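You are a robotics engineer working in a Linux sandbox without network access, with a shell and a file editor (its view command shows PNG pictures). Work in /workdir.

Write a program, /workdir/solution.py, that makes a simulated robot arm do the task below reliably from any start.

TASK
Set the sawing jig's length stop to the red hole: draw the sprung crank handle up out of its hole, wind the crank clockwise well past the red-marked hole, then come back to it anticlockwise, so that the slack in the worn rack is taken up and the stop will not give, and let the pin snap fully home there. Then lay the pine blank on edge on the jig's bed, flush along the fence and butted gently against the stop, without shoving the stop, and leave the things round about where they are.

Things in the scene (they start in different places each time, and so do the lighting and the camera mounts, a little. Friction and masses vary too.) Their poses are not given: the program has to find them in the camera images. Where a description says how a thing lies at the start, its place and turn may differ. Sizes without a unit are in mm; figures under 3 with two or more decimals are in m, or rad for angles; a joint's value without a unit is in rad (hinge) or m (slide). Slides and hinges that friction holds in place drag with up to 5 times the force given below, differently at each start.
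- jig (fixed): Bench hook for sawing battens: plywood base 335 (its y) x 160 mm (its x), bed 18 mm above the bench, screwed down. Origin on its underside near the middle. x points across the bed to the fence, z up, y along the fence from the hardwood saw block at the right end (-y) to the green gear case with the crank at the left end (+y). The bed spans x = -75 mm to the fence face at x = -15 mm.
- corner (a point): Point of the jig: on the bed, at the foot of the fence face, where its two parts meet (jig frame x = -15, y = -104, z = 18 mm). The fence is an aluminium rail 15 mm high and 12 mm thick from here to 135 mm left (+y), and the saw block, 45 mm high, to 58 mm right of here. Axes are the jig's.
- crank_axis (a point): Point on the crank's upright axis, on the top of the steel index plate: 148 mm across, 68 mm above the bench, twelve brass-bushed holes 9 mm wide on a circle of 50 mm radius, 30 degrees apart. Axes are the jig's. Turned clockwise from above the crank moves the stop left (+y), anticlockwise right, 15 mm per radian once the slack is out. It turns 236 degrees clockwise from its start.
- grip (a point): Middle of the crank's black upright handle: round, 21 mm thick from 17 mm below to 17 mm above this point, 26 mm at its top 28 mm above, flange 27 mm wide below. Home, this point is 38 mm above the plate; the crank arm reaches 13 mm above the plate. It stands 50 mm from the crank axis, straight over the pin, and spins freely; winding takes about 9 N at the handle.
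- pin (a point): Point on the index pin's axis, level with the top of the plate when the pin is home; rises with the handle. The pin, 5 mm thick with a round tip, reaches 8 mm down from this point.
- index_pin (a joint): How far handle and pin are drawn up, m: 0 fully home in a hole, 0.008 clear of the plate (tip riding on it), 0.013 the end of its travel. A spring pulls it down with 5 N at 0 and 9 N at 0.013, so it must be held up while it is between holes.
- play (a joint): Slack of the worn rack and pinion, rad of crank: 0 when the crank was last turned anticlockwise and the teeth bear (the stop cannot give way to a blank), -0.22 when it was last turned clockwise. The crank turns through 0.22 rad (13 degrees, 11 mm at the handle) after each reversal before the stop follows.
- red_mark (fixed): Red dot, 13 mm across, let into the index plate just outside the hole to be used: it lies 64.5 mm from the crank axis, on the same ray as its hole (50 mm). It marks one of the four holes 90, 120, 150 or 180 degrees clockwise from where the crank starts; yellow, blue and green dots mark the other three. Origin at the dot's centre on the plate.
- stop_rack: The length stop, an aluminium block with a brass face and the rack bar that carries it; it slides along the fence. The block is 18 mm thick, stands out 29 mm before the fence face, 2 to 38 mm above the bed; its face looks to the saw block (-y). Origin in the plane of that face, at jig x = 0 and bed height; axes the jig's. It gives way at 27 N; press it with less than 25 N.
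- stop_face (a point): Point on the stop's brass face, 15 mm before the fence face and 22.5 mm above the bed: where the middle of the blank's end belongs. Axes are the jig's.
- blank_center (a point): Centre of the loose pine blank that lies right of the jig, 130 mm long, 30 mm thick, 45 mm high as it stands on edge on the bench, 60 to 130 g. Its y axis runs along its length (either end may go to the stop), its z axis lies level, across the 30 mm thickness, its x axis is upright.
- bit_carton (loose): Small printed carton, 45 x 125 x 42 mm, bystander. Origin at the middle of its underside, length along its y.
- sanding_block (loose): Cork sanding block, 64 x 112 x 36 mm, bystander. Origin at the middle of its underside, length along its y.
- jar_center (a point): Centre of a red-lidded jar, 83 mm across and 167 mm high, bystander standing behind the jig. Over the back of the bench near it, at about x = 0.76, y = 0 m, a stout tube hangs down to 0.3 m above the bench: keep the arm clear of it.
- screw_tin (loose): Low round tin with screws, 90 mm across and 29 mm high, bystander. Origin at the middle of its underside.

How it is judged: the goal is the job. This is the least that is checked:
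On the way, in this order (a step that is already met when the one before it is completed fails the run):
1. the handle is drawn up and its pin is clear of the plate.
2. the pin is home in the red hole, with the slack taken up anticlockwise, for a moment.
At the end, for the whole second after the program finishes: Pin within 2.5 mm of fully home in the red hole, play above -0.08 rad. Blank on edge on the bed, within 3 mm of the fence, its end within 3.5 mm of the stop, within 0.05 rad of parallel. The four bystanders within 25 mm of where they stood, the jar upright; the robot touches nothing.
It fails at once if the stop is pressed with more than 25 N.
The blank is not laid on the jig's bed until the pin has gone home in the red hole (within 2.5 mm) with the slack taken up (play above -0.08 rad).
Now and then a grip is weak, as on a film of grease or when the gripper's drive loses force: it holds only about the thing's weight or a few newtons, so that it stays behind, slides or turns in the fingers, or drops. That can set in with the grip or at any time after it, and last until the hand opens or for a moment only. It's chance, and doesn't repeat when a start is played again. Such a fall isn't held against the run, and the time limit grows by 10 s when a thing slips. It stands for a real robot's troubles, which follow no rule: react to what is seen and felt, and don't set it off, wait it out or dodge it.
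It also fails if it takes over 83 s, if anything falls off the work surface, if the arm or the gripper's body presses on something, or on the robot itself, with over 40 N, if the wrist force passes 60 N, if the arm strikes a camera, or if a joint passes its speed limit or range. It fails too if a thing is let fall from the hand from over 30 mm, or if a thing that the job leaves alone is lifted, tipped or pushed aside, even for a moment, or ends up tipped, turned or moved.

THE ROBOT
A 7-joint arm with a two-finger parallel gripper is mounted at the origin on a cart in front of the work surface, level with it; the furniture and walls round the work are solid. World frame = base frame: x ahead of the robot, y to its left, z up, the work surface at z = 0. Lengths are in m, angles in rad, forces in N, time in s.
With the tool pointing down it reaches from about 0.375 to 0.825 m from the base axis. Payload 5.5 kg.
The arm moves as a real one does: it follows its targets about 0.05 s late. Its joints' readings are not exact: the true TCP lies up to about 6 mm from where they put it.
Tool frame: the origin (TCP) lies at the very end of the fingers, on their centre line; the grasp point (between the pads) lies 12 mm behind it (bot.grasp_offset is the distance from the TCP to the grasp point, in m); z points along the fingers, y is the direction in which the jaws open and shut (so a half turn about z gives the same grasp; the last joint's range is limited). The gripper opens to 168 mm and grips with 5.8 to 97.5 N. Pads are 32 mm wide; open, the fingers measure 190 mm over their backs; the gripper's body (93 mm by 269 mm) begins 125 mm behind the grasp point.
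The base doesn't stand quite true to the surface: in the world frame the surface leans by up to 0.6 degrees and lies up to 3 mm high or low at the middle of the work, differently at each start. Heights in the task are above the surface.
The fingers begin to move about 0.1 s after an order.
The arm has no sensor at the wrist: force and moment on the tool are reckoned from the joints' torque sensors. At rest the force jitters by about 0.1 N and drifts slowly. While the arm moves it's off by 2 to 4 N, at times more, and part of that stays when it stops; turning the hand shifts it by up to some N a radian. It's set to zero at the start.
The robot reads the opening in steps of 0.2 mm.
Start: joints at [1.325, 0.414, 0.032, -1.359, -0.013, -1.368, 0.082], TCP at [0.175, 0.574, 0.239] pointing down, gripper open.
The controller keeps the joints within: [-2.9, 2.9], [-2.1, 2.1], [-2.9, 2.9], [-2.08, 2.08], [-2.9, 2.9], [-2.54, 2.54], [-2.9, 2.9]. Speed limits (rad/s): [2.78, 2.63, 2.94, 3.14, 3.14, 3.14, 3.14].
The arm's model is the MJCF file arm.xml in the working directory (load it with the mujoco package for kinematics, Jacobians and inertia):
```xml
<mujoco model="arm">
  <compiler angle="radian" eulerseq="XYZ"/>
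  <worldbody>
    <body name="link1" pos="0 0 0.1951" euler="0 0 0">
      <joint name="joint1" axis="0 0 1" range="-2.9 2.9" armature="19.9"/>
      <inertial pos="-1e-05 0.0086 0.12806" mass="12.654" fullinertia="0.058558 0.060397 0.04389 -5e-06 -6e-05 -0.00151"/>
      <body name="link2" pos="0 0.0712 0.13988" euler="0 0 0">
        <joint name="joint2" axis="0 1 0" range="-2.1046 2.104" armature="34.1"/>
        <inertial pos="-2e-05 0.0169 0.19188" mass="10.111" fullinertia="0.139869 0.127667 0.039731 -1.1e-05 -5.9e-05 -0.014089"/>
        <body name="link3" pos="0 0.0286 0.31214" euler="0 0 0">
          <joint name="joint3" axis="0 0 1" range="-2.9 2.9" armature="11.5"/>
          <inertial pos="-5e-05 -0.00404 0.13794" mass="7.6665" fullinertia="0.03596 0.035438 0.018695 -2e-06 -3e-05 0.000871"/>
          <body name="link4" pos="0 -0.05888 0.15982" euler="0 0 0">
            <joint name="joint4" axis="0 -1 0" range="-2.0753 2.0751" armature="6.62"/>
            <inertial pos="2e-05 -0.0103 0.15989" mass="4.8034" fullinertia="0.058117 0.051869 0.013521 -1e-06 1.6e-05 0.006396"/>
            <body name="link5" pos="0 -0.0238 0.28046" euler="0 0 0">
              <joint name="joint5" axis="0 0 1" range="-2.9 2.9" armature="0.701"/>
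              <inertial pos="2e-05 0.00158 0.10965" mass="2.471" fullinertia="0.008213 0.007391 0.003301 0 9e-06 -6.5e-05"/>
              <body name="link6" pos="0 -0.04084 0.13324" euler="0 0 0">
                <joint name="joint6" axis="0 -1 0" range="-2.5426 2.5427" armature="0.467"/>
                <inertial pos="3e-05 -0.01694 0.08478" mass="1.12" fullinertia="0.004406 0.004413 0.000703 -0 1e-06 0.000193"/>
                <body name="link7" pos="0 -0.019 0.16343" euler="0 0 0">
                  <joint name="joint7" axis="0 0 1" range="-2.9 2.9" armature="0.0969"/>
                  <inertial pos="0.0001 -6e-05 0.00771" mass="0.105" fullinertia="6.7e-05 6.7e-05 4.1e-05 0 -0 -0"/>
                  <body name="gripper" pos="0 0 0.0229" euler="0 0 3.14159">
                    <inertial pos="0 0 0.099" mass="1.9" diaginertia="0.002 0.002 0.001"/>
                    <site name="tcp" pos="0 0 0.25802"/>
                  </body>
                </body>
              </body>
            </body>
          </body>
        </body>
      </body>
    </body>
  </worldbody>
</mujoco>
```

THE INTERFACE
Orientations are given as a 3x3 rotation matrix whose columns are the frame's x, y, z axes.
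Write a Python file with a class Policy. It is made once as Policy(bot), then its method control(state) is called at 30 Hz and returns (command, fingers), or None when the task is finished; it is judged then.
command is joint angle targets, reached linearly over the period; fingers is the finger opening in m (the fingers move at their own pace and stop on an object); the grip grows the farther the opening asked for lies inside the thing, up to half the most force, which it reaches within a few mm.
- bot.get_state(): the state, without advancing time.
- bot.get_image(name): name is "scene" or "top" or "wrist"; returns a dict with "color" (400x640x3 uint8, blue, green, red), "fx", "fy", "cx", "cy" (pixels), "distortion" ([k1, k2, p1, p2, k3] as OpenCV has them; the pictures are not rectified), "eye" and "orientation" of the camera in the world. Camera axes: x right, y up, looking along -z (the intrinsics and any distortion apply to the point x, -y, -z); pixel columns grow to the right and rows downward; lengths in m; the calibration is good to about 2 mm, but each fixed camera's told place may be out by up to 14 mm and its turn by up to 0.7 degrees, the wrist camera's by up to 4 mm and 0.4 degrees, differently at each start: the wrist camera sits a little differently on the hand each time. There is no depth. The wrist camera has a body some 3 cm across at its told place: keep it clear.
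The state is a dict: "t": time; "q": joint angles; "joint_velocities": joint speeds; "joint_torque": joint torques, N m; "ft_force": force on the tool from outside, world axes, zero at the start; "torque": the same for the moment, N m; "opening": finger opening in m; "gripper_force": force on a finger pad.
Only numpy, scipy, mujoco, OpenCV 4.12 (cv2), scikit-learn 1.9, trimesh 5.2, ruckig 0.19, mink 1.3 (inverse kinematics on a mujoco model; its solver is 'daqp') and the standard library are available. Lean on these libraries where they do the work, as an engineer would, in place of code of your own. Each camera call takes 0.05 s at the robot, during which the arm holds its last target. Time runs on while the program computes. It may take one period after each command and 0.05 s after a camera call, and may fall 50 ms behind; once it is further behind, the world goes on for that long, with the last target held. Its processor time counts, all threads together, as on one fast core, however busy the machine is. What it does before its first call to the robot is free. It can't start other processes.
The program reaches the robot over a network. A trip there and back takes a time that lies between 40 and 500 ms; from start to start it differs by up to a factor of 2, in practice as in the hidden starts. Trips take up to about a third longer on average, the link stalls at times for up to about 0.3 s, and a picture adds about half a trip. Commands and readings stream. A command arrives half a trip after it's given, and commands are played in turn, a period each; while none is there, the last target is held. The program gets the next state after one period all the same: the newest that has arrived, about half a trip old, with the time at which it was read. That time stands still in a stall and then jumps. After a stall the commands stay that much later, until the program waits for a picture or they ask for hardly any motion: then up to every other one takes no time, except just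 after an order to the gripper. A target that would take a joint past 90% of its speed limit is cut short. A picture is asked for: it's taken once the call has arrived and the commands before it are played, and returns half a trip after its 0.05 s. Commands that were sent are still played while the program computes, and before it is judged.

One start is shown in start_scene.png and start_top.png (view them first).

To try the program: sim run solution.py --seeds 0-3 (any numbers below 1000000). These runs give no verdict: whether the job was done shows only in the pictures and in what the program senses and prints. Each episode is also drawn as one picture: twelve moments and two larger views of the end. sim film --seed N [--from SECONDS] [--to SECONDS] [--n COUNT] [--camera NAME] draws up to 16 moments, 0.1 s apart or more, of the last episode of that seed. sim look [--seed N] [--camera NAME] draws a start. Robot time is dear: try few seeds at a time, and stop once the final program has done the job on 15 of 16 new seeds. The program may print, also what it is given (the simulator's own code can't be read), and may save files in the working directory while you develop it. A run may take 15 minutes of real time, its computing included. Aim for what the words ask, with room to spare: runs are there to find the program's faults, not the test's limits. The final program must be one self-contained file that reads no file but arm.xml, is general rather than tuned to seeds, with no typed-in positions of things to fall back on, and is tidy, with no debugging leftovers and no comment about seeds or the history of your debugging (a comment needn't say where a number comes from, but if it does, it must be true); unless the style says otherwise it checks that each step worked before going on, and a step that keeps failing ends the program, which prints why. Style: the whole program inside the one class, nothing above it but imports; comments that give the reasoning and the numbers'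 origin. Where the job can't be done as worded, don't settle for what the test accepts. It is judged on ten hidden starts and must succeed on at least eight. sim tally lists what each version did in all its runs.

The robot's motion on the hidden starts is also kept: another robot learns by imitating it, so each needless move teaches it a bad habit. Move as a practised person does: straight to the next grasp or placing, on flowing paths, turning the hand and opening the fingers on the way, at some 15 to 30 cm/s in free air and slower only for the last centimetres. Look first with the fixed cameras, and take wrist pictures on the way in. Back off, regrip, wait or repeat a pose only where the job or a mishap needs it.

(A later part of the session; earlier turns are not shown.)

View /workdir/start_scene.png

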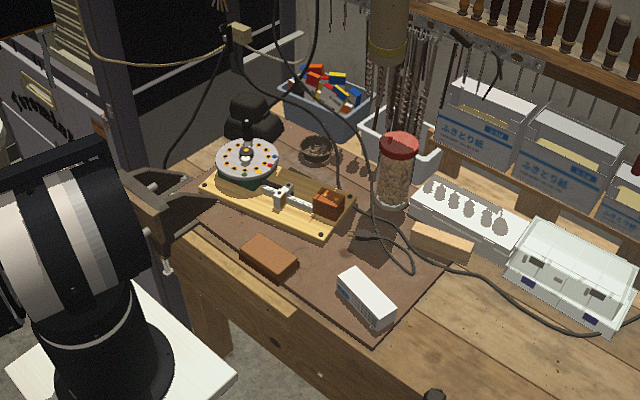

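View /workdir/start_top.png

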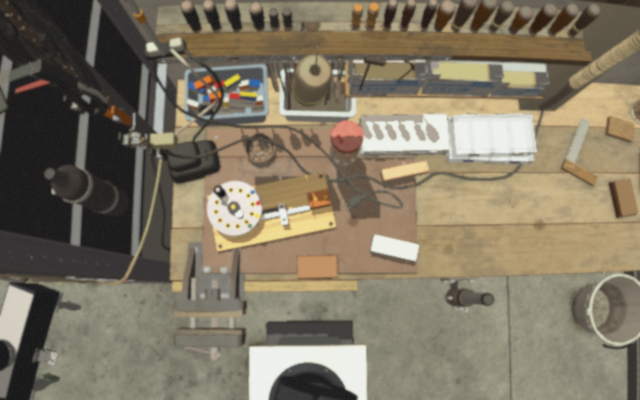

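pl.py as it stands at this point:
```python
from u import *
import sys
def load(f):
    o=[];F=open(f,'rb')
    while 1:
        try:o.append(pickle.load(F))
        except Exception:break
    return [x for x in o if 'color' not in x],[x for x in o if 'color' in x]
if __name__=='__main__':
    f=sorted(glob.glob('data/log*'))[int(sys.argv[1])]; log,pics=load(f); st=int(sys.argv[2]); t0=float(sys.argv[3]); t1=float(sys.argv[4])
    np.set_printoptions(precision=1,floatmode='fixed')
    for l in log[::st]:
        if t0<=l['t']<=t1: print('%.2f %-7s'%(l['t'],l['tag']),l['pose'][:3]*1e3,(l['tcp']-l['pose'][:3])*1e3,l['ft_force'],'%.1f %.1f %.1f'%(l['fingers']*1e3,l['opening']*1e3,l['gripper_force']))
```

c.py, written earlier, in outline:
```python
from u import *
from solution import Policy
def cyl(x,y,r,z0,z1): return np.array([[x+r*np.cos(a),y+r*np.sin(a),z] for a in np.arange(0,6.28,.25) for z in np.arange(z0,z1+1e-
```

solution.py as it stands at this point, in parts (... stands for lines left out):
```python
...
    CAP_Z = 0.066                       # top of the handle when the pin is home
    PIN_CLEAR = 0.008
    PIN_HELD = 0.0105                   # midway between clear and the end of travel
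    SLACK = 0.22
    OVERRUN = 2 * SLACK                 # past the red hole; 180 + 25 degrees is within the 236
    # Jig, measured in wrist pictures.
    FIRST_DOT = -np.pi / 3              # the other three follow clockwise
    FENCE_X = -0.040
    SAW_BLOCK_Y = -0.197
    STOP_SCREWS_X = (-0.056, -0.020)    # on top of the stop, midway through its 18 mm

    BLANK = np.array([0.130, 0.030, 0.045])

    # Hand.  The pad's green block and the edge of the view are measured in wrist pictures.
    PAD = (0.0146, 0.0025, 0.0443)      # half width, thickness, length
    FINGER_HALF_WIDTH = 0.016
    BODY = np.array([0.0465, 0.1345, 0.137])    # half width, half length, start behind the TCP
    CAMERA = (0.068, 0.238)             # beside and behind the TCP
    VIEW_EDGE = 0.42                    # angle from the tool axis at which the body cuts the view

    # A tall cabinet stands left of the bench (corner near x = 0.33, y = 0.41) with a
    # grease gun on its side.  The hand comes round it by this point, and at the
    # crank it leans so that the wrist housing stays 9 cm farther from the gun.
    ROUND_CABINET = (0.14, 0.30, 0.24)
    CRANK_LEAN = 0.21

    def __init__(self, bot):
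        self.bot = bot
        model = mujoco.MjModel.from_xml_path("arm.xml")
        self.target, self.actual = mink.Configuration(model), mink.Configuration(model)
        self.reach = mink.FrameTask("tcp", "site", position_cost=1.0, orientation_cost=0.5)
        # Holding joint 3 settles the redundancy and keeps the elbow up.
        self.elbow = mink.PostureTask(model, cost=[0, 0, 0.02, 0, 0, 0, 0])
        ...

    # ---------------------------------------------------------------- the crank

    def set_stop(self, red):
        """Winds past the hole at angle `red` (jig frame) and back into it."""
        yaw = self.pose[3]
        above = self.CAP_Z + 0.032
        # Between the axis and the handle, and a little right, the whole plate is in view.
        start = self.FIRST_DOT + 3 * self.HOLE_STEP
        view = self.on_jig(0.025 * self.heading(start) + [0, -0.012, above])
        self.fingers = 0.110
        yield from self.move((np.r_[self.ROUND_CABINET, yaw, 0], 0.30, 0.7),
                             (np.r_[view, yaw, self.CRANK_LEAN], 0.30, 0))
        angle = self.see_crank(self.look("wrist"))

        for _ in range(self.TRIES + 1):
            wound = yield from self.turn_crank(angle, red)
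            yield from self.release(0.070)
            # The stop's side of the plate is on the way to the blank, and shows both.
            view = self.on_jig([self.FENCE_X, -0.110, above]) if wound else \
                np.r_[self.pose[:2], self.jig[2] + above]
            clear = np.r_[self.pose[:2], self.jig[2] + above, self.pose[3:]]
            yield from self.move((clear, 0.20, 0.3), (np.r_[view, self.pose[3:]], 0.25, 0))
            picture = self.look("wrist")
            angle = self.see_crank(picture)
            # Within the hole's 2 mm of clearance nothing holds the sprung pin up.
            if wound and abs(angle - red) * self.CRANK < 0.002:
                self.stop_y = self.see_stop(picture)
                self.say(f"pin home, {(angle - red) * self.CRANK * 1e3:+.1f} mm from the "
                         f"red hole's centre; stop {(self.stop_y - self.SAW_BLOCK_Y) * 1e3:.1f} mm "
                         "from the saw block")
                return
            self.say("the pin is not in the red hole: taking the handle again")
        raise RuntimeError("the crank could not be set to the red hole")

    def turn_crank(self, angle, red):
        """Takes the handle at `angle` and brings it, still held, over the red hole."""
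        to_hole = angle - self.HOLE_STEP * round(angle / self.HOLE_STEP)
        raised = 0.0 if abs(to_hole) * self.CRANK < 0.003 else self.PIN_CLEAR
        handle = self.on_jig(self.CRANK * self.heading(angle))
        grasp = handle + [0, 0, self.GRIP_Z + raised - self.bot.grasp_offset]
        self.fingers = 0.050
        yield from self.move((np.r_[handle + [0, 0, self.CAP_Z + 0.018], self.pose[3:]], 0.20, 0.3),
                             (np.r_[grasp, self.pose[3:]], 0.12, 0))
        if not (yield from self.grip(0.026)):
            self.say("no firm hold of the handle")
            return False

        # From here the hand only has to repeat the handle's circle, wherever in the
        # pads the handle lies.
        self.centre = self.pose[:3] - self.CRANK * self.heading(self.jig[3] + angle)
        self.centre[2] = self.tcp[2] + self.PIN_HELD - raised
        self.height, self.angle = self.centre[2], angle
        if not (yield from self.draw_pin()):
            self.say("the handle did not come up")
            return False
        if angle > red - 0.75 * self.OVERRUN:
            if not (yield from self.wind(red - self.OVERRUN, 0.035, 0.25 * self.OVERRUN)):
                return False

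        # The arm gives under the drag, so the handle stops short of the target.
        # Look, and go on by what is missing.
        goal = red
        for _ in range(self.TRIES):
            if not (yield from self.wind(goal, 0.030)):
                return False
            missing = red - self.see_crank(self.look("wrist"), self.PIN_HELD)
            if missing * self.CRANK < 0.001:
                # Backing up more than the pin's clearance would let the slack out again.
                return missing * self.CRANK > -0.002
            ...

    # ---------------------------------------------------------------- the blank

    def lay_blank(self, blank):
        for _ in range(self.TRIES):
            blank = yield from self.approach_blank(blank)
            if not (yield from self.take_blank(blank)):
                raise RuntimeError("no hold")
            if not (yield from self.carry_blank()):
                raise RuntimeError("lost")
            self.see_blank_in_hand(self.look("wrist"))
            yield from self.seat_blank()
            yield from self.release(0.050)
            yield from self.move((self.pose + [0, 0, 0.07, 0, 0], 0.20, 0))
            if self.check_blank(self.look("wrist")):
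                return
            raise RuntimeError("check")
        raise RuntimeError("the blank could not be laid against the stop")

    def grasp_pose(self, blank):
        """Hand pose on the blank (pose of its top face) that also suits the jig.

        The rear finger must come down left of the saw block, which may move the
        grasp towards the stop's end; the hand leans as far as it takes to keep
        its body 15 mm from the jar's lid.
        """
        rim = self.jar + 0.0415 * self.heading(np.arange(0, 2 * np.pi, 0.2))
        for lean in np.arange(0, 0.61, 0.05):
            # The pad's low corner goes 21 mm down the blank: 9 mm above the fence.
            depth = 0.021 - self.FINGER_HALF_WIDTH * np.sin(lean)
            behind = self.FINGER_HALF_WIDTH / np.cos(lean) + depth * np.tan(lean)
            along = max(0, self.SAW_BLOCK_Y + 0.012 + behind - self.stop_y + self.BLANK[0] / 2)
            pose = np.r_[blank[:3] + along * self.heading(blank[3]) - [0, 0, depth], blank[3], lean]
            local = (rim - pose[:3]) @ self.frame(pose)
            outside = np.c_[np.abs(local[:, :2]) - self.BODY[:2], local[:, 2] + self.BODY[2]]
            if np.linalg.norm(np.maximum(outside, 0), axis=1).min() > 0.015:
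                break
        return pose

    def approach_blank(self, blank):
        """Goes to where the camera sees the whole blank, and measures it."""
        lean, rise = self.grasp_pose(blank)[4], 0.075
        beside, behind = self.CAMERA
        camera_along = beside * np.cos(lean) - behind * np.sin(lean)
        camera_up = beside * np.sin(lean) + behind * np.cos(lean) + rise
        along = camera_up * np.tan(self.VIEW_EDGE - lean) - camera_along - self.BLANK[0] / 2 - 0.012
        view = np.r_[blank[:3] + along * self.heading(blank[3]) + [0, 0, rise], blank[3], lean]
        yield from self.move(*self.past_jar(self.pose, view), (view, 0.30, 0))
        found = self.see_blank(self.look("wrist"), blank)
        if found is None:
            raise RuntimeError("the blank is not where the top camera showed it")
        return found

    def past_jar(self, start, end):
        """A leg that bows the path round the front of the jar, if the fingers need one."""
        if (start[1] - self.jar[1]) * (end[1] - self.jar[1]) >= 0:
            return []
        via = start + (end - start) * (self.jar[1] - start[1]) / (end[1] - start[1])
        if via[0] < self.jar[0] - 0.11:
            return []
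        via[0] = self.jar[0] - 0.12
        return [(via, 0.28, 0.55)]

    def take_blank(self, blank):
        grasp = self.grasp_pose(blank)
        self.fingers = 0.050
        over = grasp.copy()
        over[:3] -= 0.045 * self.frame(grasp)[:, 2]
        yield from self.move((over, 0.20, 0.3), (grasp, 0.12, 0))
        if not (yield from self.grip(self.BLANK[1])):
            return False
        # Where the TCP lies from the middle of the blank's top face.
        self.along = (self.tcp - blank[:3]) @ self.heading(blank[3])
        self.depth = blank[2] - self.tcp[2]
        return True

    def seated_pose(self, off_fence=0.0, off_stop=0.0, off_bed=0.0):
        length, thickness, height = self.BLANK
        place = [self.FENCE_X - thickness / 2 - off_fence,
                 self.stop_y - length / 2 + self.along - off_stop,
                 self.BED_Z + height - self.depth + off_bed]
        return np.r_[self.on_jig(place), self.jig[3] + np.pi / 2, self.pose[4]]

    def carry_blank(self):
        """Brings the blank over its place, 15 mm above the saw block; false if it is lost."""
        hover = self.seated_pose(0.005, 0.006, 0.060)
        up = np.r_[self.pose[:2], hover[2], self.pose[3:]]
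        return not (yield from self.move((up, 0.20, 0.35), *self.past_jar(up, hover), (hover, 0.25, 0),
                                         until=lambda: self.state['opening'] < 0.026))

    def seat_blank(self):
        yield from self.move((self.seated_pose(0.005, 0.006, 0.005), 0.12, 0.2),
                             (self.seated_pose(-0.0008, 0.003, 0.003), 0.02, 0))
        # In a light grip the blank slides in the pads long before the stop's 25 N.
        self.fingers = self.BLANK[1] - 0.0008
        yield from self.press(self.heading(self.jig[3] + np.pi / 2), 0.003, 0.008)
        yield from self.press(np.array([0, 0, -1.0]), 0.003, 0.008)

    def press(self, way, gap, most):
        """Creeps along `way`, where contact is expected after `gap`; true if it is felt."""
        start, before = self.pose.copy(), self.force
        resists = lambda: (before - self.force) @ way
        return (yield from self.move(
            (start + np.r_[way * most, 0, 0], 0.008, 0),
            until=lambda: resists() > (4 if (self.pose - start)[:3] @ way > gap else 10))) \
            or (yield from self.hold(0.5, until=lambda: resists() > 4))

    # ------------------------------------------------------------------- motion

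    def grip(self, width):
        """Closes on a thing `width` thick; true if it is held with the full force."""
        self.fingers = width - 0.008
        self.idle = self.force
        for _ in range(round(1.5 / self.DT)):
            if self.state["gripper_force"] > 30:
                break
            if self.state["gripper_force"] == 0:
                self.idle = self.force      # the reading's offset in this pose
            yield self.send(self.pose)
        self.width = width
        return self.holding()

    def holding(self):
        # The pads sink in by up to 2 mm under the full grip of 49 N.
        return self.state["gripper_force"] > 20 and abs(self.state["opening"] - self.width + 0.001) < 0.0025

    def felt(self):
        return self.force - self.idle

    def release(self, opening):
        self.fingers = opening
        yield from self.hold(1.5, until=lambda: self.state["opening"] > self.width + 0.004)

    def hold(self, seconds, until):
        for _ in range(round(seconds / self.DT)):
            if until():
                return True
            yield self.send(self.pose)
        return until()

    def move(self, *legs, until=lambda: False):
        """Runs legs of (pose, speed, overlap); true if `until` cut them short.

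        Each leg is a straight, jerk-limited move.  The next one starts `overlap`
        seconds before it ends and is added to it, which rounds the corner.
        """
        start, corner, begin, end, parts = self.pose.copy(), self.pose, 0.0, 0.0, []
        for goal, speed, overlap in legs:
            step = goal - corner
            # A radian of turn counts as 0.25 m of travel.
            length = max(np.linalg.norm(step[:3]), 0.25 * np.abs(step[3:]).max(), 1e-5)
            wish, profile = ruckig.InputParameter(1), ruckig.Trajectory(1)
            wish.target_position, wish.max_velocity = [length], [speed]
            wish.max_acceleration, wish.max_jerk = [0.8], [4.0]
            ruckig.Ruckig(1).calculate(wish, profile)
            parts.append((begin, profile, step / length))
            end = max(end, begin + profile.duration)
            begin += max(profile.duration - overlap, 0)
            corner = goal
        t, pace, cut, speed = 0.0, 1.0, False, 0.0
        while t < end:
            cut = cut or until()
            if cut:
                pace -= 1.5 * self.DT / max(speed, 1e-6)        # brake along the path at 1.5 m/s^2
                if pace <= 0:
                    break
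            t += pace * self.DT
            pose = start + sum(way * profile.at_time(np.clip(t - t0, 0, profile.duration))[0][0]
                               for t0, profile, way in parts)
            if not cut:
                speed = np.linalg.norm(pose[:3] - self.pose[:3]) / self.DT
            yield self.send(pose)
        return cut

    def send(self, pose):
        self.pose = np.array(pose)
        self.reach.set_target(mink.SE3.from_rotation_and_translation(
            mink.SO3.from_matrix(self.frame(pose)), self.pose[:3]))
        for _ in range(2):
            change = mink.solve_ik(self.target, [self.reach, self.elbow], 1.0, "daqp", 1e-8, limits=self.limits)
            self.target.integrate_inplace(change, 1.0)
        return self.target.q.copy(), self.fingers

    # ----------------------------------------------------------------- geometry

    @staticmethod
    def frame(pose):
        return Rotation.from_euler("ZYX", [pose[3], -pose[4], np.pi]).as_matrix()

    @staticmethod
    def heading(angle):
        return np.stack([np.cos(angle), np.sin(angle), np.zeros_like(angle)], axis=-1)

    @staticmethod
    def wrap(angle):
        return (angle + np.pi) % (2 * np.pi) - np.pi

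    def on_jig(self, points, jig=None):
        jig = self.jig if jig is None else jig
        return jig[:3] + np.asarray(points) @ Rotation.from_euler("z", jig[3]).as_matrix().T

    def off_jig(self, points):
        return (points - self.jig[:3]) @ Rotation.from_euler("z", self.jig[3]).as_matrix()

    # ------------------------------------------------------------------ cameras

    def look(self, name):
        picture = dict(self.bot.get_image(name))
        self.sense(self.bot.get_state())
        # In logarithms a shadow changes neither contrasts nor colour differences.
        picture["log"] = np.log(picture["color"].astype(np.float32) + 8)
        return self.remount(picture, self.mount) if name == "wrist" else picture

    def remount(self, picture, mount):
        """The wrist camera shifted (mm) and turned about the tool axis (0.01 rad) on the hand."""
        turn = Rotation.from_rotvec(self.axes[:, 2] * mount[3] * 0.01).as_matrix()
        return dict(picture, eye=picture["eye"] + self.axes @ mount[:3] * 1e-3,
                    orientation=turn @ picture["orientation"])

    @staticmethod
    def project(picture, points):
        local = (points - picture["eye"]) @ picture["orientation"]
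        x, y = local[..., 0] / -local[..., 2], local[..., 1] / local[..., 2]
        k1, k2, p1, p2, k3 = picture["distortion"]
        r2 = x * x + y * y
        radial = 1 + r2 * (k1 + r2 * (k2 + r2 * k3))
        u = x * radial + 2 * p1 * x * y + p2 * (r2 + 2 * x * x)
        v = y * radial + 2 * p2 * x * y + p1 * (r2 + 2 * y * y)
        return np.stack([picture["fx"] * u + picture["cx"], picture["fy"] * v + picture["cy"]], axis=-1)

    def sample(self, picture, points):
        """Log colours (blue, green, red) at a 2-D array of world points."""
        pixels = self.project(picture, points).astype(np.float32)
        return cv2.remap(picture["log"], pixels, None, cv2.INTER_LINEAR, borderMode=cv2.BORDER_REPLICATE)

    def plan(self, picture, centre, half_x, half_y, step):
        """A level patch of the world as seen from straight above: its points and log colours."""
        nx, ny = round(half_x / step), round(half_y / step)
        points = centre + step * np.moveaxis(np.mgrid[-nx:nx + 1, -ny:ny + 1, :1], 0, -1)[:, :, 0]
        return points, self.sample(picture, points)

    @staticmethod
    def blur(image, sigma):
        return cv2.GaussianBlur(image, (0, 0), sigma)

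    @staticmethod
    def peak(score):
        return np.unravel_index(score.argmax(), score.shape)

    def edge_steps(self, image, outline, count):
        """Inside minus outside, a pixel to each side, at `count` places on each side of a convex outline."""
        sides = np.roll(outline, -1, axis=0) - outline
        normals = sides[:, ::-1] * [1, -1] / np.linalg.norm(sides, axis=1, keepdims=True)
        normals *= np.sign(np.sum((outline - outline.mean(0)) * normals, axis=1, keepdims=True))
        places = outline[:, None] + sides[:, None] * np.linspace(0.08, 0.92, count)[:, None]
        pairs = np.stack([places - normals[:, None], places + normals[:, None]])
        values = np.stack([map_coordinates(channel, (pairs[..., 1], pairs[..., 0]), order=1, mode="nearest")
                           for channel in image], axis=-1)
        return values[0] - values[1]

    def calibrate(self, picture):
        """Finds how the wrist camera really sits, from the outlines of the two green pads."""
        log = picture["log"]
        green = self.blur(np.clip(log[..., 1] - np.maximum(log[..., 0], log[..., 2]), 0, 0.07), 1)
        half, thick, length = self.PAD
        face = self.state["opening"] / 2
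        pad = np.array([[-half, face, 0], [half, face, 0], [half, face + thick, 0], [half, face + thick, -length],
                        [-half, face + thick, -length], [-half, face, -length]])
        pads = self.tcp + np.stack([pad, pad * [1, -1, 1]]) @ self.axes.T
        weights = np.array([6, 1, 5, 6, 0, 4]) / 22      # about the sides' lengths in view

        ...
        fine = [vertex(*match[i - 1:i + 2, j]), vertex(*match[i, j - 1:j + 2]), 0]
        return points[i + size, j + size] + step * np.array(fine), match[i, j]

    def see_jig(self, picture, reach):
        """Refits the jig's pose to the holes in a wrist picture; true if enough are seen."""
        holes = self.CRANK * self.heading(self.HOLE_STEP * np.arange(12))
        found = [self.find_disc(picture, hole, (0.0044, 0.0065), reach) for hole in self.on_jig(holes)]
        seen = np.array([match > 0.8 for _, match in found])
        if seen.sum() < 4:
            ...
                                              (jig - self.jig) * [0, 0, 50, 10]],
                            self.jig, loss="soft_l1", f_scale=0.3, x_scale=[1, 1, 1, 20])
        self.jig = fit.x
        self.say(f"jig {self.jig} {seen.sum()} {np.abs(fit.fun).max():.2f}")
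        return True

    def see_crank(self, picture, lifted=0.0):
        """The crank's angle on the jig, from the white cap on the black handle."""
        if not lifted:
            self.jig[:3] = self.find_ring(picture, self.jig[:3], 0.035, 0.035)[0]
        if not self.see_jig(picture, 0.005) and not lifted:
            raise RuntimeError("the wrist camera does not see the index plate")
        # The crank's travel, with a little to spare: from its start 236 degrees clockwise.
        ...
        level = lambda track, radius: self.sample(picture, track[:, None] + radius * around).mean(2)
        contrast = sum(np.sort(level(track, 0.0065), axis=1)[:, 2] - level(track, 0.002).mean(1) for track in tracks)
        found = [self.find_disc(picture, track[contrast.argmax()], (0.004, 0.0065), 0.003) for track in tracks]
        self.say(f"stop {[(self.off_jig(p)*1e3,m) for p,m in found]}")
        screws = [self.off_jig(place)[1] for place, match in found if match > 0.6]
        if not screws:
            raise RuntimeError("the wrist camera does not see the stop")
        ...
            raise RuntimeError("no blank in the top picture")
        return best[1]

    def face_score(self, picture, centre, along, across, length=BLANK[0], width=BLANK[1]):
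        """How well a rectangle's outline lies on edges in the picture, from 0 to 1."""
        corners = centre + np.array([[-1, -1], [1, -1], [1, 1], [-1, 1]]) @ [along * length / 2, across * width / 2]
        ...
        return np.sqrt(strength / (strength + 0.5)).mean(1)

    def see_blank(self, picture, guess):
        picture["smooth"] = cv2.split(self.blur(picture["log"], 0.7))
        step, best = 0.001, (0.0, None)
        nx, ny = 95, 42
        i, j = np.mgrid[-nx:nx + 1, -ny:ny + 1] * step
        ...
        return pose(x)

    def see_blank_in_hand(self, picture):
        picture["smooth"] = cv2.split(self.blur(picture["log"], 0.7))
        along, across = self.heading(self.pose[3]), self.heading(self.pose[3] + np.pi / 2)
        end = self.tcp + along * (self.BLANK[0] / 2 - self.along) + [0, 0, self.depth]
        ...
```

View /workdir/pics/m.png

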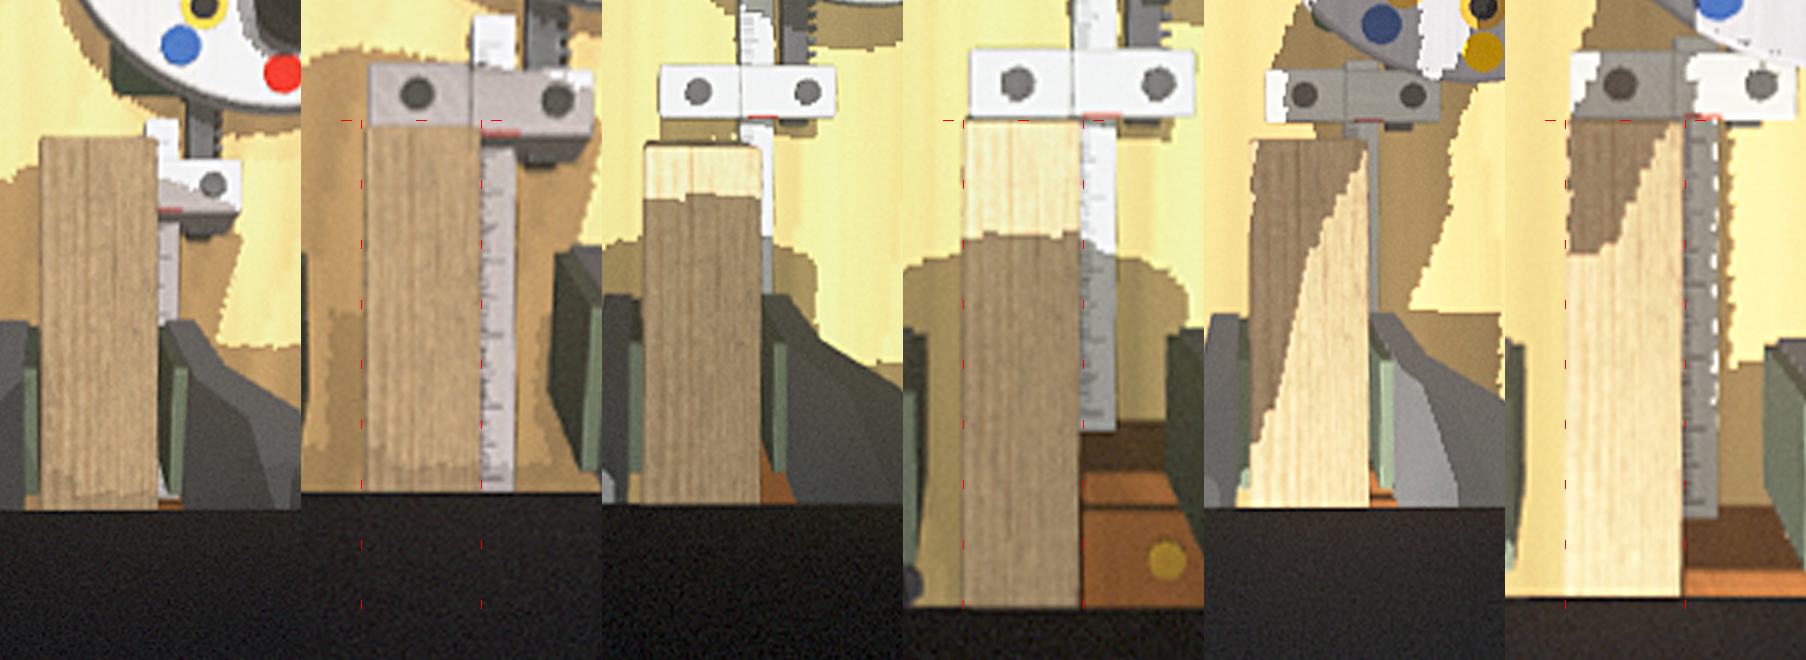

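```bash
cd /workdir; cat > g.py <<'E'
from pl import *
for f in sorted(glob.glob('data/log*'))[-int(sys.argv[1]):]:
    log,pics=load(f); print(f[-12:],'end',log[-1]['t'])
    last=None;s=''
    for l in log:
        if l['fingers']<.03 and l['gripper_force']>0 or (last and last[0]>0 and l['fingers']<.03):
            k=(l['gripper_force'],l['opening'])
            if last is None or abs(k[0]-last[0])>2 or abs(k[1]-last[1])>.0005: s+='[%.2f %s F%.0f o%.1f] '%(l['t'],l['tag'],k[0],k[1]*1e3); last=k
        else: last=None
    print('   ',s)
    J=pics[min(3,len(pics)-1)]['keep']['jig']; W=[l for l in log if l['tag'].endswith('wind')]
    if not W: continue
    a=np.array([np.arctan2(*(l['tcp'][:2]-J[:2])[::-1]) for l in W]); F=np.array([l['ft_force'] for l in W])
    ft=-F[:,0]*np.sin(a)+F[:,1]*np.cos(a); fr=F[:,0]*np.cos(a)+F[:,1]*np.sin(a)
    print('    tan',ft[::12].round(),'\n    rad',fr[::12].round(),'\n    z  ',F[::12,2].round(),'\n    h  ',np.array([l['tcp'][2]*1e3 for l in W[::12]]).round(1))
E
python g.py 4
```

```text
61482763.pkl end 6.5333
    [5.54 draw_/move F49 o24.2] 
    tan [-1.] 
    rad [-4.] 
    z   [-7.] 
    h   [102.3]
62919179.pkl end 23.5667
    [5.47 turn_/grip F0 o26.4] [5.51 draw_/move F49 o24.2] [17.98 carry/move F49 o29.7] [21.78 press/move F36 o29.9] [21.82 press/move F31 o29.9] 
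    tan [-3.  2.  3.  9.  8.  8.  8.  8.  8.  5.  6.  7.  6. -8.] 
    rad [ -4.  -5.  -7. -11.  -4.  -2.  -1.  -1.  -1.  -5.  -8.  -4.  -1.   4.] 
    z   [-6. -8. -7. -7. -7. -7. -7. -7. -6. -8. -6. -7. -8. -6.] 
    h   [100.4 102.6 102.7 101.5 102.  102.5 102.5 102.4 102.3 102.2 101.9 102.  102.   99. ]
65980126.pkl end 21.4083
    [5.17 draw_/move F49 o24.2] [16.11 carry/move F49 o29.9] [19.66 press/move F36 o29.9] [19.70 press/move F31 o29.9] 
    tan [ 1.  1.  9.  9. 10.  8.  9.  8.  8. -0. -9.] 
    rad [ -2.  -6.  -7. -13.  -5.  -4.  -4.  -4.  -4.  -8.  -9.] 
    z   [-8. -9. -7. -9. -9. -8. -8. -8. -9. -8. -7.] 
    h   [100.3 103.6 102.7 102.4 100.7 101.4 101.7 101.9 101.9 102.5 100.6]
06326700.pkl end 25.8917
    [5.64 turn_/grip F2 o25.1] [5.67 draw_/move F49 o24.2] [19.70 take_/grip F1 o31.4] [19.73 carry/move F49 o29.9] [19.93 carry/move F41 o29.9] [19.98 carry/move F38 o29.9] [23.54 press/move F49 o29.9] [23.57 press/move F31 o29.9] 
    tan [ -2.   0.   0.  10.   9.   8.   8.   9.  10.   9.   9.   9.   7.   9.   8.  10.   6. -11.] 
    rad [ -4.  -4.  -7.  -9.  -9.  -5.  -4.  -4.  -4.  -4. -10.  -9.  -1.  -2.   0.   2.   3.  -2.] 
    z   [-6. -7. -7. -7. -7. -8. -8. -7. -6. -6. -8. -7. -6. -7. -6. -7. -8. -6.] 
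    h   [101.4 103.2 105.  104.4 103.1 102.4 102.8 103.1 103.3 103.4 103.3 103.3 102.9 102.6 102.5 102.3 102.3 102.1]
```

```bash
cd /workdir; cat > ed.py <<'E'
s=open('solution.py').read()
def rep(a,b):
    global s
    assert s.count(a)==1,(s.count(a),a)
    s=s.replace(a,b)
def between(a,b,new):
    global s
    i=s.index(a); j=s.index(b,i) if b else len(s); s=s[:i]+new+s[j:]
def save(): open('solution.py','w').write(s)
E
python - <<'E'
exec(open('ed.py').read())
between("    BLANK = np.array","    def __init__",'''    BLANK = np.array([0.130, 0.030, 0.045])
    BEVEL = 0.001                       # the blank's faces look this much smaller than its size

    # Hand.  The pad's green block and the edge of the view are measured in wrist pictures.
    PAD = (0.0146, 0.0025, 0.002, 0.0463)       # half width, thickness, its ends behind the TCP
    FINGER_HALF_WIDTH = 0.016
    BODY = np.array([0.0465, 0.1345, 0.137])    # half width, half length, start behind the TCP
    CAMERA = (0.068, 0.238)             # beside and behind the TCP
    VIEW_EDGE = 0.42                    # angle from the tool axis at which the body cuts the view
    LIGHT_GRIP = 0.00012                # asked inside the blank; the grip grows some 35 N/mm

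    # The room's fixtures, located in the fixed cameras' pictures.  A tall cabinet stands
    # left of the bench, its corner near (0.33, 0.41), with a grease gun and a socket
    # box on its side; the tube hangs at (0.76, 0).
    ROUND_CABINET = (0.14, 0.30, 0.24)  # the way in from the start, clear of that corner
    WRIST_MAX_Y = 0.16                  # keeps the wrist housing off the grease gun
    FREE_GAP = (0.78, 0.20)             # between the tube and the socket box
    TUBE_MAX_X = 0.545                  # keeps the gripper's body off the tube in passing

''')
rep("    SLACK = 0.22\n","    SLACK = 0.22\n    PITCH = 0.015                       # the stop's travel per radian\n")
rep("    FIRST_DOT = -np.pi / 3              # the other three follow clockwise\n","    FIRST_DOT = -np.pi / 3              # the other three follow clockwise\n    FIRST_STOP_Y = -0.1100              # the stop's face at that hole, slack taken up\n")
between("    def set_stop","        if not (yield from self.grip(0.026))",'''    def set_stop(self, red):
        """Winds past the hole at angle `red` (jig frame) and back into it."""
        above = self.CAP_Z + 0.032
        # Between the axis and the handle, and a little right, the whole plate is in view.
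        start = self.FIRST_DOT + 3 * self.HOLE_STEP
        view = self.on_jig(0.025 * self.heading(start) + [0, -0.012, above])
        self.fingers = 0.110
        yield from self.move((np.r_[self.ROUND_CABINET, self.pose[3:]], 0.30, 0.7),
                             (np.r_[view, self.crank_attitude()], 0.30, 0))
        picture = self.look("wrist")
        self.jig[:3] = self.find_ring(picture, self.jig[:3], 0.05, 0.05)[0]
        angle = self.see_crank(picture)

        for _ in range(self.TRIES + 1):
            wound = yield from self.turn_crank(angle, red)
            yield from self.release(0.070)
            legs = [(np.r_[self.pose[:2], self.jig[2] + above, self.pose[3:]], 0.20, 0.3)]
            if wound:
                # On the way to the blank, over the stop, the camera sees crank and stop together.
                over_stop = self.on_jig([self.FENCE_X, self.FIRST_STOP_Y, above])
                legs.append((np.r_[over_stop, self.pose[3:]], 0.25, 0))
            yield from self.move(*legs)
            picture = self.look("wrist")
            angle = self.see_crank(picture)
            off_hole = (angle - red) * self.CRANK
            # Within the hole's 2 mm of clearance nothing holds the sprung pin up.  With
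            # the slack still in, the stop would stand 3.3 mm farther left.
            if wound and abs(off_hole) < 0.0022:
                self.stop_y = self.see_stop(picture)
                off_mark = self.stop_y - self.FIRST_STOP_Y - self.PITCH * (self.FIRST_DOT - red)
                self.say(f"pin {off_hole * 1e3:+.1f} mm from the red hole's centre, "
                         f"stop {off_mark * 1e3:+.1f} mm from its mark")
                if off_mark < 0.0012:
                    return
            self.say("the stop is not set: taking the handle again")
        raise RuntimeError("the crank could not be set to the red hole")

    def crank_attitude(self):
        """Yaw and lean for winding.  The handle spins freely, so the hand keeps them all the way."""
        to_gap = self.FREE_GAP - self.jig[:2]
        # The long gripper body points into the gap; the wrist is 0.444 m up the tool axis,
        # and the handle starts up to 35 mm left of the crank's axis.
        return (np.pi / 2 + np.arctan2(to_gap[1], to_gap[0]),
                max(0.0, self.jig[1] + 0.035 - self.WRIST_MAX_Y) / 0.444)

    def turn_crank(self, angle, red):
        """Takes the handle at `angle` and brings it, still held, over the red hole."""
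        to_hole = angle - self.HOLE_STEP * round(angle / self.HOLE_STEP)
        raised = 0.0 if abs(to_hole) * self.CRANK < 0.003 else self.PIN_CLEAR
        handle = self.on_jig(self.CRANK * self.heading(angle))
        over = handle + [0, 0, self.CAP_Z + 0.018]
        grasp = handle + [0, 0, self.GRIP_Z + raised - self.bot.grasp_offset]
        self.fingers = 0.050
        yield from self.move((np.r_[over, self.crank_attitude()], 0.20, 0.3),
                             (np.r_[grasp, self.crank_attitude()], 0.12, 0))
''')
between("        # The arm gives under the drag","            missing = red",'''        # The arm gives under the drag, so the handle stops about 4.5 mm short of the
        # target.  Aim most of that beyond the hole, look, and go on by what is missing.
        goal = red + 0.0038 / self.CRANK
        for _ in range(self.TRIES):
            if not (yield from self.wind(goal, 0.030)):
                return False
''')
rep("if missing * self.CRANK < 0.001:","if missing * self.CRANK < 0.0013:")
between("    def lay_blank","    # ------------------------------------------------------------------- motion",'''    def lay_blank(self, blank):
        """Looks at the blank and moves it, until the look shows it seated."""
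        dropped = False
        for _ in range(self.TRIES + 2):
            blank = yield from self.find_blank(blank, dropped)
            if self.is_seated(blank):
                return
            blank, dropped = yield from self.shift_blank(blank)
        raise RuntimeError("the blank could not be laid against the stop")

    def is_seated(self, blank):
        if not self.on_bed(blank):
            return False
        x, y, _ = self.off_jig(blank[:3])
        off_fence = self.FENCE_X - x - self.BLANK[1] / 2
        off_stop = self.stop_y - y - self.BLANK[0] / 2
        askew = blank[3] - self.jig[3] - np.pi / 2
        self.say(f"blank {off_fence * 1e3:+.1f} mm from the fence, {off_stop * 1e3:+.1f} mm "
                 f"from the stop, {askew:+.3f} rad askew")
        # The pictures are good to about 1 mm.
        return abs(off_fence) < 0.002 and abs(off_stop) < 0.0022 and abs(askew) < 0.025

    def on_bed(self, blank):
        x, y, z = self.off_jig(blank[:3])
        return (self.FENCE_X - 0.060 < x < self.FENCE_X and self.SAW_BLOCK_Y - 0.058 < y < self.stop_y
                and abs(z - self.BED_Z - self.BLANK[2]) < 0.009)

    def find_blank(self, blank, dropped):
        """Measures the blank, thought to be at `blank`, from where the hand will go down to it."""
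        if not dropped:
            yield from self.go_to_view(blank, 0.075, 0.012)
            found = self.see_blank(self.look("wrist"), blank)
            if found is not None:
                return found
        self.fingers = 0.150
        yield from self.go_to_view(np.r_[blank[:2], self.jig[2] - 0.020, blank[3]], 0.130, 0.060)
        blank = self.search_blank(self.look("wrist"), blank)
        self.fingers = 0.070
        yield from self.go_to_view(blank, 0.075, 0.012)
        found = self.see_blank(self.look("wrist"), blank)
        if found is None:
            raise RuntimeError("the blank is not to be found standing on edge")
        return found

    def go_to_view(self, blank, rise, spare):
        """Goes `rise` above the blank, where the camera sees `spare` past its far end."""
        lean = self.grasp_pose(blank)[4]
        beside, behind = self.CAMERA
        camera_along = beside * np.cos(lean) - behind * np.sin(lean)
        camera_up = beside * np.sin(lean) + behind * np.cos(lean) + rise
        along = camera_up * np.tan(self.VIEW_EDGE - lean) - camera_along - self.BLANK[0] / 2 - spare
        view = np.r_[blank[:3] + along * self.heading(blank[3]) + [0, 0, rise], blank[3], lean]
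        legs = []
        if self.pose[2] < self.jig[2] + 0.010:      # down among things: out the way the fingers point
            legs.append((self.backed_off(self.pose, 0.045), 0.20, 0.35))
        yield from self.move(*legs, *self.detour(self.pose, view), (view, 0.30, 0))

    def backed_off(self, pose, distance):
        return pose - np.r_[distance * self.frame(pose)[:, 2], 0, 0]

    def detour(self, start, end):
        """A leg that bows the path round the front of the jar and the tube, if it needs one."""
        y = self.jar[1]
        if (start[1] - y) * (end[1] - y) >= 0:
            return []
        via = start + (end - start) * (y - start[1]) / (end[1] - start[1])
        limit = min(self.jar[0] - 0.115, self.TUBE_MAX_X)
        return [(np.r_[limit, via[1:]], 0.28, 0.55)] if via[0] > limit + 0.005 else []

    def grasp_pose(self, blank):
        """Hand pose on the blank (pose of its top face) that also suits the jig.

        The rear finger must come down left of the saw block, which may move the
        grasp towards the stop's end; the hand leans as far as it takes to keep
        its body 20 mm from the jar's lid.
        """
        middle = self.stop_y - self.BLANK[0] / 2
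        if self.on_bed(blank):
            middle = min(middle, self.off_jig(blank[:3])[1])
        rim = self.jar + 0.0415 * self.heading(np.arange(0, 2 * np.pi, 0.2))
        for lean in np.arange(0, 0.61, 0.05):
            # The pad's low corner goes 21 mm down the blank: 9 mm above the fence.
            depth = 0.021 - self.FINGER_HALF_WIDTH * np.sin(lean)
            behind = self.FINGER_HALF_WIDTH / np.cos(lean) + depth * np.tan(lean)
            along = np.clip(self.SAW_BLOCK_Y + 0.012 + behind - middle, 0, 0.040)
            pose = np.r_[blank[:3] + along * self.heading(blank[3]) - [0, 0, depth], blank[3], lean]
            local = (rim - pose[:3]) @ self.frame(pose)
            outside = np.c_[np.abs(local[:, :2]) - self.BODY[:2], local[:, 2] + self.BODY[2]]
            if np.linalg.norm(np.maximum(outside, 0), axis=1).min() > 0.020:
                break
        return pose

    def shift_blank(self, blank):
        """One try at seating the blank.  Returns where it should be now, and whether it fell."""
        grasp = self.grasp_pose(blank)
        self.fingers = 0.050
        yield from self.move((self.backed_off(grasp, 0.045), 0.20, 0.3), (grasp, 0.12, 0))
        if not (yield from self.grip(self.BLANK[1])):
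            self.say("no firm hold of the blank")
            yield from self.release(0.060)
            return blank, False
        # Where the TCP lies from the middle of the blank's top face.
        self.along = (self.tcp - blank[:3]) @ self.heading(blank[3])
        self.depth = blank[2] - self.tcp[2]

        # From the bench the blank travels 15 mm above the saw block.
        hover = self.seated_pose(0.004, 0.005, 0.012 if self.on_bed(blank) else 0.060)
        up = np.r_[grasp[:2], hover[2], grasp[3:]]
        self.last_held = self.pose
        # A grip that weakens over the place it came from is best renewed there.
        weak = lambda: not self.holding() and np.linalg.norm(self.pose[:2] - grasp[:2]) < 0.05
        if (yield from self.move((up, 0.20, 0.35), *self.detour(up, hover), (hover, 0.25, 0),
                                 until=lambda: self.lost() or weak())):
            if not self.lost():
                self.say("the grip has weakened: putting the blank back")
                yield from self.set_down(np.r_[grasp[:2], self.pose[2], grasp[3:]], grasp)
                return blank, False
        else:
            picture = self.look("wrist")
        if self.lost():
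            self.say("the blank has slipped out")
            fell_from = self.last_held[2] - grasp[2]
            return (blank, False) if fell_from < 0.025 else (self.blank_under(self.last_held), True)

        # Measured with the hand turned as it will be, the camera's errors cancel best.
        self.see_jig(picture)
        if self.see_blank_in_hand(picture):
            yield from self.seat_blank()
            return self.blank_under(self.seated_pose()), False
        self.say("the blank has shifted in the fingers: putting it on the front of the bed")
        aside = self.seated_pose(0.031, 0.010)
        yield from self.set_down(np.r_[aside[:2], self.pose[2], aside[3:]], aside)
        return self.blank_under(aside), False

    def lost(self):
        """Whether the fingers have closed on nothing; notes where they last held the blank."""
        if self.state["opening"] < self.BLANK[1] - 0.003:
            return True
        self.last_held = np.r_[self.tcp, np.arctan2(self.axes[1, 0], self.axes[0, 0])]
        return False

    def blank_under(self, pose):
        return np.r_[pose[:3] - self.along * self.heading(pose[3]) + [0, 0, self.depth], pose[3]]

    def seated_pose(self, off_fence=0.0, off_stop=0.0, off_bed=0.0):
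        length, thickness, height = self.BLANK
        place = [self.FENCE_X - thickness / 2 - off_fence,
                 self.stop_y - length / 2 + self.along - off_stop,
                 self.BED_Z + height - self.depth + off_bed]
        return np.r_[self.on_jig(place), self.jig[3] + np.pi / 2, self.pose[4]]

    def lower(self, floor, *legs):
        """Runs `legs` down to the height `floor`, easing the grip on the way.

        In the light grip the blank slides in the pads long before the stop's 25 N, and
        lets the bed turn it level.  A grip that is weak anyway is eased only at the end.
        """
        for command in self.move(*legs):
            if self.pose[2] - floor < (0.045 if self.holding() else 0.008):
                self.fingers = self.BLANK[1] - self.LIGHT_GRIP
            yield command

    def set_down(self, over, place):
        """Puts down a blank that may hang low or askew in the fingers."""
        yield from self.lower(place[2], (over, 0.15, 0.2), (place + [0, 0, 0.015, 0, 0], 0.06, 0.1),
                              (place - [0, 0, 0.001, 0, 0], 0.02, 0))
        yield from self.release(0.050)

    def seat_blank(self):
        """Down beside fence and stop, along to the stop, then onto the bed and up to the fence."""
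        yield from self.lower(self.seated_pose()[2], (self.seated_pose(0.004, 0.005, 0.006), 0.12, 0.2),
                              (self.seated_pose(0.002, 0.0015, 0.003), 0.015, 0))
        yield from self.press(self.seated_pose(0.002, -0.0015, 0.003), self.heading(self.pose[3]))
        slid = self.off_jig(self.pose[:3])[1] - self.off_jig(self.seated_pose()[:3])[1]
        yield from self.press(self.seated_pose(-0.0005, -slid, -0.002), np.array([0, 0, -1.0]))
        yield from self.release(0.050)

    def press(self, goal, way):
        """Creeps to `goal`, which lies a little beyond contact, unless `way` is firmly resisted first."""
        before = self.force
        yield from self.move((goal, 0.007, 0), until=lambda: (before - self.force) @ way > 8)

''')
rep('''        half, thick, length = self.PAD
        face = self.state["opening"] / 2
        pad = np.array([[-half, face, 0], [half, face, 0], [half, face + thick, 0], [half, face + thick, -length],
                        [-half, face + thick, -length], [-half, face, -length]])
''','''        half, thick, tip, root = self.PAD
        face = self.state["opening"] / 2
        pad = np.array([[-half, face, -tip], [half, face, -tip], [half, face + thick, -tip],
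                        [half, face + thick, -root], [-half, face + thick, -root], [-half, face, -root]])
''')
rep("def see_jig(self, picture, reach):","def see_jig(self, picture):")
rep("(0.0044, 0.0065), reach)","(0.0044, 0.0065), 0.005)")
rep('''        if not lifted:
            self.jig[:3] = self.find_ring(picture, self.jig[:3], 0.035, 0.035)[0]
        if not self.see_jig(picture, 0.005) and''','''        if not self.see_jig(picture) and''')
between("    def face_score",None,'''    @staticmethod
    def edge_worth(steps):
        """From 0 to 1 for a step in log colour; the root keeps one strong edge from outweighing the rest."""
        strength = np.linalg.norm(steps, axis=-1)
        return np.sqrt(strength / (strength + 0.5))

    def side_scores(self, picture, face, length):
        """How well the sides of the blank's top face (long, near end, long, far end) lie on edges."""
        axes = self.heading(face[3] + np.array([0, np.pi / 2])) * [[length], [self.BLANK[1] - self.BEVEL]]
        corners = face[:3] + np.array([[-1, -1], [1, -1], [1, 1], [-1, 1]]) @ axes / 2
        steps = self.edge_steps(picture["smooth"], self.project(picture, corners), 24)
        # Short stretches are judged one by one, as shadows cross the edges.
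        return self.edge_worth(steps.reshape(4, 6, 4, 3).mean(2)).mean(1)

    def scan_faces(self, picture, guess, width, reach, turns, step):
        """Best score and pose of a level wooden face of the blank's length within `reach` of `guess`."""
        half_length, half_width = (round((size - self.BEVEL) / 2 / step) for size in (self.BLANK[0], width))
        a, b = half_length + 2, half_width + 2
        n = round(reach / step)
        i, j = np.mgrid[-a - n:a + n + 1, -b - n:b + n + 1] * step
        stretch, best = round(0.015 / step), (0.0, guess)
        for yaw in guess[3] + turns:
            points = guess[:3] + i[..., None] * self.heading(yaw) + j[..., None] * self.heading(yaw + np.pi / 2)
            log = self.sample(picture, points)
            side = self.edge_worth(cv2.blur(np.roll(log, 1, 1) - np.roll(log, -1, 1), (1, stretch)))
            side = cv2.blur(side, (1, 2 * half_length - stretch))
            end = self.edge_worth(cv2.blur(np.roll(log, 1, 0) - np.roll(log, -1, 0), (2 * half_width - 3, 1)))
            end = cv2.dilate(end, np.ones((3, 1)))
            sides = np.array([np.roll(side, half_width, 1), np.roll(side, -half_width, 1),
                              np.roll(end, half_length, 0), np.roll(end, -half_length, 0)])
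            # Pine is yellow rather than grey or orange.
            yellow, red = log[..., 1] - log[..., 0], log[..., 2] - log[..., 1]
            pine = cv2.blur(np.float32((yellow > 0.1) & (red < 0.33)), (2 * half_width - 3, 2 * half_length - 3))
            score = (0.7 * np.tensordot([0.3, 0.3, 0.2, 0.2], sides, 1) + 0.3 * sides.min(0)) * pine
            score, points = score[a:-a, b:-b], points[a:-a, b:-b]
            if score.max() > best[0]:
                best = score.max(), np.r_[points[self.peak(score)], yaw]
        return best

    def see_blank(self, picture, guess):
        """The pose of the blank's top face, if it stands within 25 mm of `guess`."""
        on_bed = self.on_bed(guess)
        if on_bed:
            self.see_jig(picture)
            guess = np.r_[guess[:2], self.jig[2] + self.BED_Z + self.BLANK[2], guess[3]]
        score, first = self.scan_faces(picture, guess, self.BLANK[1], 0.025, np.radians(np.arange(-7, 8)), 0.001)
        # The bench may lean, so there the face's height is taken from its size, within reason.
        doubt = 0.001 if on_bed else 0.005
        ray = (first[:3] - picture["eye"]) / (first[2] - picture["eye"][2])
        face = lambda x: first + np.r_[np.r_[x[:2], 0] + x[2] * ray, x[3]]
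        sides = lambda x: self.side_scores(picture, face(x), self.BLANK[0] - self.BEVEL)
        best = self.descend(lambda x: 0.01 * (x[2] / doubt) ** 2 - sides(x) @ [0.3, 0.2, 0.3, 0.2],
                            np.zeros(4), [0.0007, 0.0007, doubt / 2, 0.01])
        self.say(f"blank {face(best)} guess {guess} sides {sides(best)} {score}")
        return face(best) if score > 0.45 else None

    def search_blank(self, picture, guess):
        """Where a fallen blank has come to stand, on the bench or on the jig."""
        turns = np.radians(np.arange(-36, 37, 3))
        floors = self.jig[2] + np.array([-self.PLATE_Z, self.BED_Z])
        found = [self.scan_faces(picture, np.r_[guess[:2], floor + self.BLANK[2], guess[3]],
                                 self.BLANK[1], 0.08, turns, 0.0016) for floor in floors]
        self.say(f"search {found}")
        return max(found, key=lambda item: item[0])[1]

    def see_blank_in_hand(self, picture):
        """Whether the blank's near end is still where it was gripped; corrects for a slight shift."""
        part = 0.036                    # of its length, in plain view beyond the pads
        yaw = self.pose[3]
        middle = self.blank_under(np.r_[self.tcp, yaw])
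        middle[:3] += self.heading(yaw) * (self.BLANK[0] - self.BEVEL - part) / 2
        sides = lambda x: self.side_scores(picture, middle + np.r_[x[0] * self.heading(yaw)[:2], x[1], 0], part)[:3]
        misfit = lambda x: 0.01 * (x[1] / 0.004) ** 2 - sides(x).mean()
        first = min((np.array([x, 0]) for x in np.arange(-0.003, 0.0031, 0.001)), key=misfit)
        shift = self.descend(misfit, first, [0.0007, 0.002])
        self.say(f"in hand {shift*1e3} {sides(shift)}")
        if sides(shift).min() < 0.35 or abs(shift[0]) > 0.004 or abs(shift[1]) > 0.006:
            return False
        self.along -= shift[0]
        return True
''')
rep('''        return self.remount(picture, self.mount) if name''','''        picture["smooth"] = cv2.split(self.blur(picture["log"], 0.7))
        return self.remount(picture, self.mount) if name''')
rep('''        self.say(f"jig {self.jig} {seen.sum()} {np.abs(fit.fun).max():.2f}")\n''','''        self.say(f"jig {self.jig.round(4)} {seen.sum()} {np.abs(fit.fun).max():.2f}")\n''')
rep('''        self.say(f"stop {[(self.off_jig(p)*1e3,m) for p,m in found]}")\n''','')
save()
E
sed -i "s/if k!='log'/if k not in('log','smooth')/" hook.py
cat > k.py <<'E'
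# kinematic dry run of whole paths with perfect perception
from c import *
rng=np.random.default_rng(0)
class B: grasp_offset=.0115
class K(Policy):
    def say(s,t): pass
    def look(s,n): return None
    def calibrate(s,p): pass
    def spot_jig(s,t): return s.J+np.r_[s.err,0,0],s.red
    def spot_blank(s,t): return s.b+np.r_[s.err,0,0]
    def spot_jar(s,t): return s.j+np.r_[s.err,0]
    def find_ring(s,*a): return s.J[:3],0
    def see_crank(s,p,l=0):
        s.n+=1; return np.pi/6 if s.n==1 else s.red
    def see_stop(s,p): return -.11+.015*(-np.pi/3-s.red)
    def see_jig(s,p): return True
    def see_blank(s,p,g): return g
    def see_blank_in_hand(s,p): return True
    def felt(s): return np.array([0,0,-8.])
worst={}
for it in range(int(__import__('sys').argv[1])):
    P=K(B()); yaw=rng.uniform(-.27,.22); o=np.array([rng.choice([.495,.555]),rng.choice([-.01,.05,.115]),0])
    P.J=np.r_[o+[.025*np.cos(yaw)-.093*np.sin(yaw),.025*np.sin(yaw)+.093*np.cos(yaw),.068],yaw]; P.red=-np.pi/3-np.pi/6*rng.integers(4); P.n=0; P.err=rng.uniform(-.015,.015,2)
    P.b=np.array([rng.choice([.39,.45,.56,.63]),rng.uniform(-.28,-.19),.045,np.pi/2+rng.uniform(-.58,.58)]); P.j=np.array([rng.uniform(.65,.69),rng.uniform(-.11,-.03),.167])
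    if np.linalg.norm(P.b[:2]+.065*P.heading(P.b[3])[:2]-P.j[:2])<.075: continue
    ob=dict(OB,jar=cyl(*P.j[:2],.0415,.017,.167),handle=cyl(*(P.J[:2]+.05*P.heading(yaw+P.red)[:2]),.013,.07,.134))
    q=np.array([1.325, 0.414, 0.032, -1.359, -0.013, -1.368, 0.082]); f=.168; qs=[]; t=0
    while 1:
        w=getattr(P,'width',0) if f<.03 else 0
        r=P.control(dict(t=t,q=q,opening=(.026 if f<.02 else .03) if f<.03 else f,gripper_force=48 if f<.03 else 0,ft_force=np.zeros(3)))
        if r is None: break
        q,f=r; qs.append(q); t+=1/30
        if len(qs)%3==0 and t>.8:
            c=clear(P.pose,ob); c['ik']=-np.linalg.norm(fk(q)[0]-P.pose[:3]); c['q4']=2.08-abs(q[3]); c['q7']=2.9-abs(q[6]); c['q6']=abs(q[5])
            if not hasattr(P,'jar') or P.pose[1]>P.J[1]-.14: c.pop('handle')
            c['v']=2.4-abs(qs[-1]-qs[-2]).max()*30
            for k,v in c.items():
                if v<worst.get(k,(9,))[0]: worst[k]=(round(v,4),round(t,1),P.pose.copy(),P.J,P.b,P.j)
for k,v in worst.items(): print(k,*v)
print(t)
E
python k.py 120
```

```text
tube 0.0128 6.0 [0.6497 0.0559 0.105  2.191  0.    ] [ 0.6029  0.0735  0.068  -0.2582] [ 0.63   -0.26    0.045   1.6378] [ 0.6505 -0.053   0.167 ]
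block 0.0323 4.2 [0.6229 0.2332 0.0945 1.5305 0.1871] [0.5797 0.2081 0.068  0.003 ] [ 0.56   -0.1958  0.045   1.7852] [ 0.6647 -0.0371  0.167 ]
gun 0.0251 2.3 [0.4835 0.1887 0.1887 1.7049 0.0302] [ 0.6029  0.1335  0.068  -0.258 ] [ 0.45   -0.232   0.045   1.4286] [ 0.6785 -0.0533  0.167 ]
cab 0.033 0.9 [0.1523 0.3919 0.2394 1.2755 0.0003] [0.5022 0.211  0.068  0.1882] [ 0.39   -0.2143  0.045   1.1946] [ 0.6845 -0.0667  0.167 ]
jar 0.001 18.3 [0.5191 0.0541 0.0554 1.5295 0.55  ] [ 0.5838  0.2069  0.068  -0.0413] [ 0.56   -0.1979  0.045   2.0839] [ 0.6821 -0.1002  0.167 ]
ik -0.0003 12.7 [ 0.3877 -0.1861  0.0242  1.9696 -0.    ] [0.5111 0.2099 0.068  0.0947] [ 0.39   -0.1916  0.045   1.9696] [ 0.667  -0.0316  0.167 ]
q4 0.0047 13.4 [ 0.39   -0.1979  0.0246  1.6945  0.    ] [0.5761 0.084  0.068  0.0421] [ 0.39   -0.1979  0.045   1.6945] [ 0.6792 -0.0665  0.167 ]
q7 0.3021 15.5 [ 0.56   -0.1979  0.0324  2.0839  0.55  ] [ 0.5838  0.2069  0.068  -0.0413] [ 0.56   -0.1979  0.045   2.0839] [ 0.6821 -0.1002  0.167 ]
q6 0.7192 12.8 [ 0.3877 -0.1861  0.024   1.9696 -0.    ] [0.5111 0.2099 0.068  0.0947] [ 0.39   -0.1916  0.045   1.9696] [ 0.667  -0.0316  0.167 ]
v 0.4657 19.2 [0.5011 0.0242 0.1077 1.3206 0.257 ] [ 0.6022  0.1989  0.068  -0.2501] [ 0.56   -0.2786  0.045   1.87  ] [ 0.6705 -0.0357  0.167 ]
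handle 0.0507 11.5 [ 0.5432 -0.0678  0.1567  2.1371  0.0303] [ 0.5983  0.076   0.068  -0.2037] [ 0.56   -0.2248  0.045   2.0089] [ 0.6702 -0.0797  0.167 ]
19.333333333333453
```

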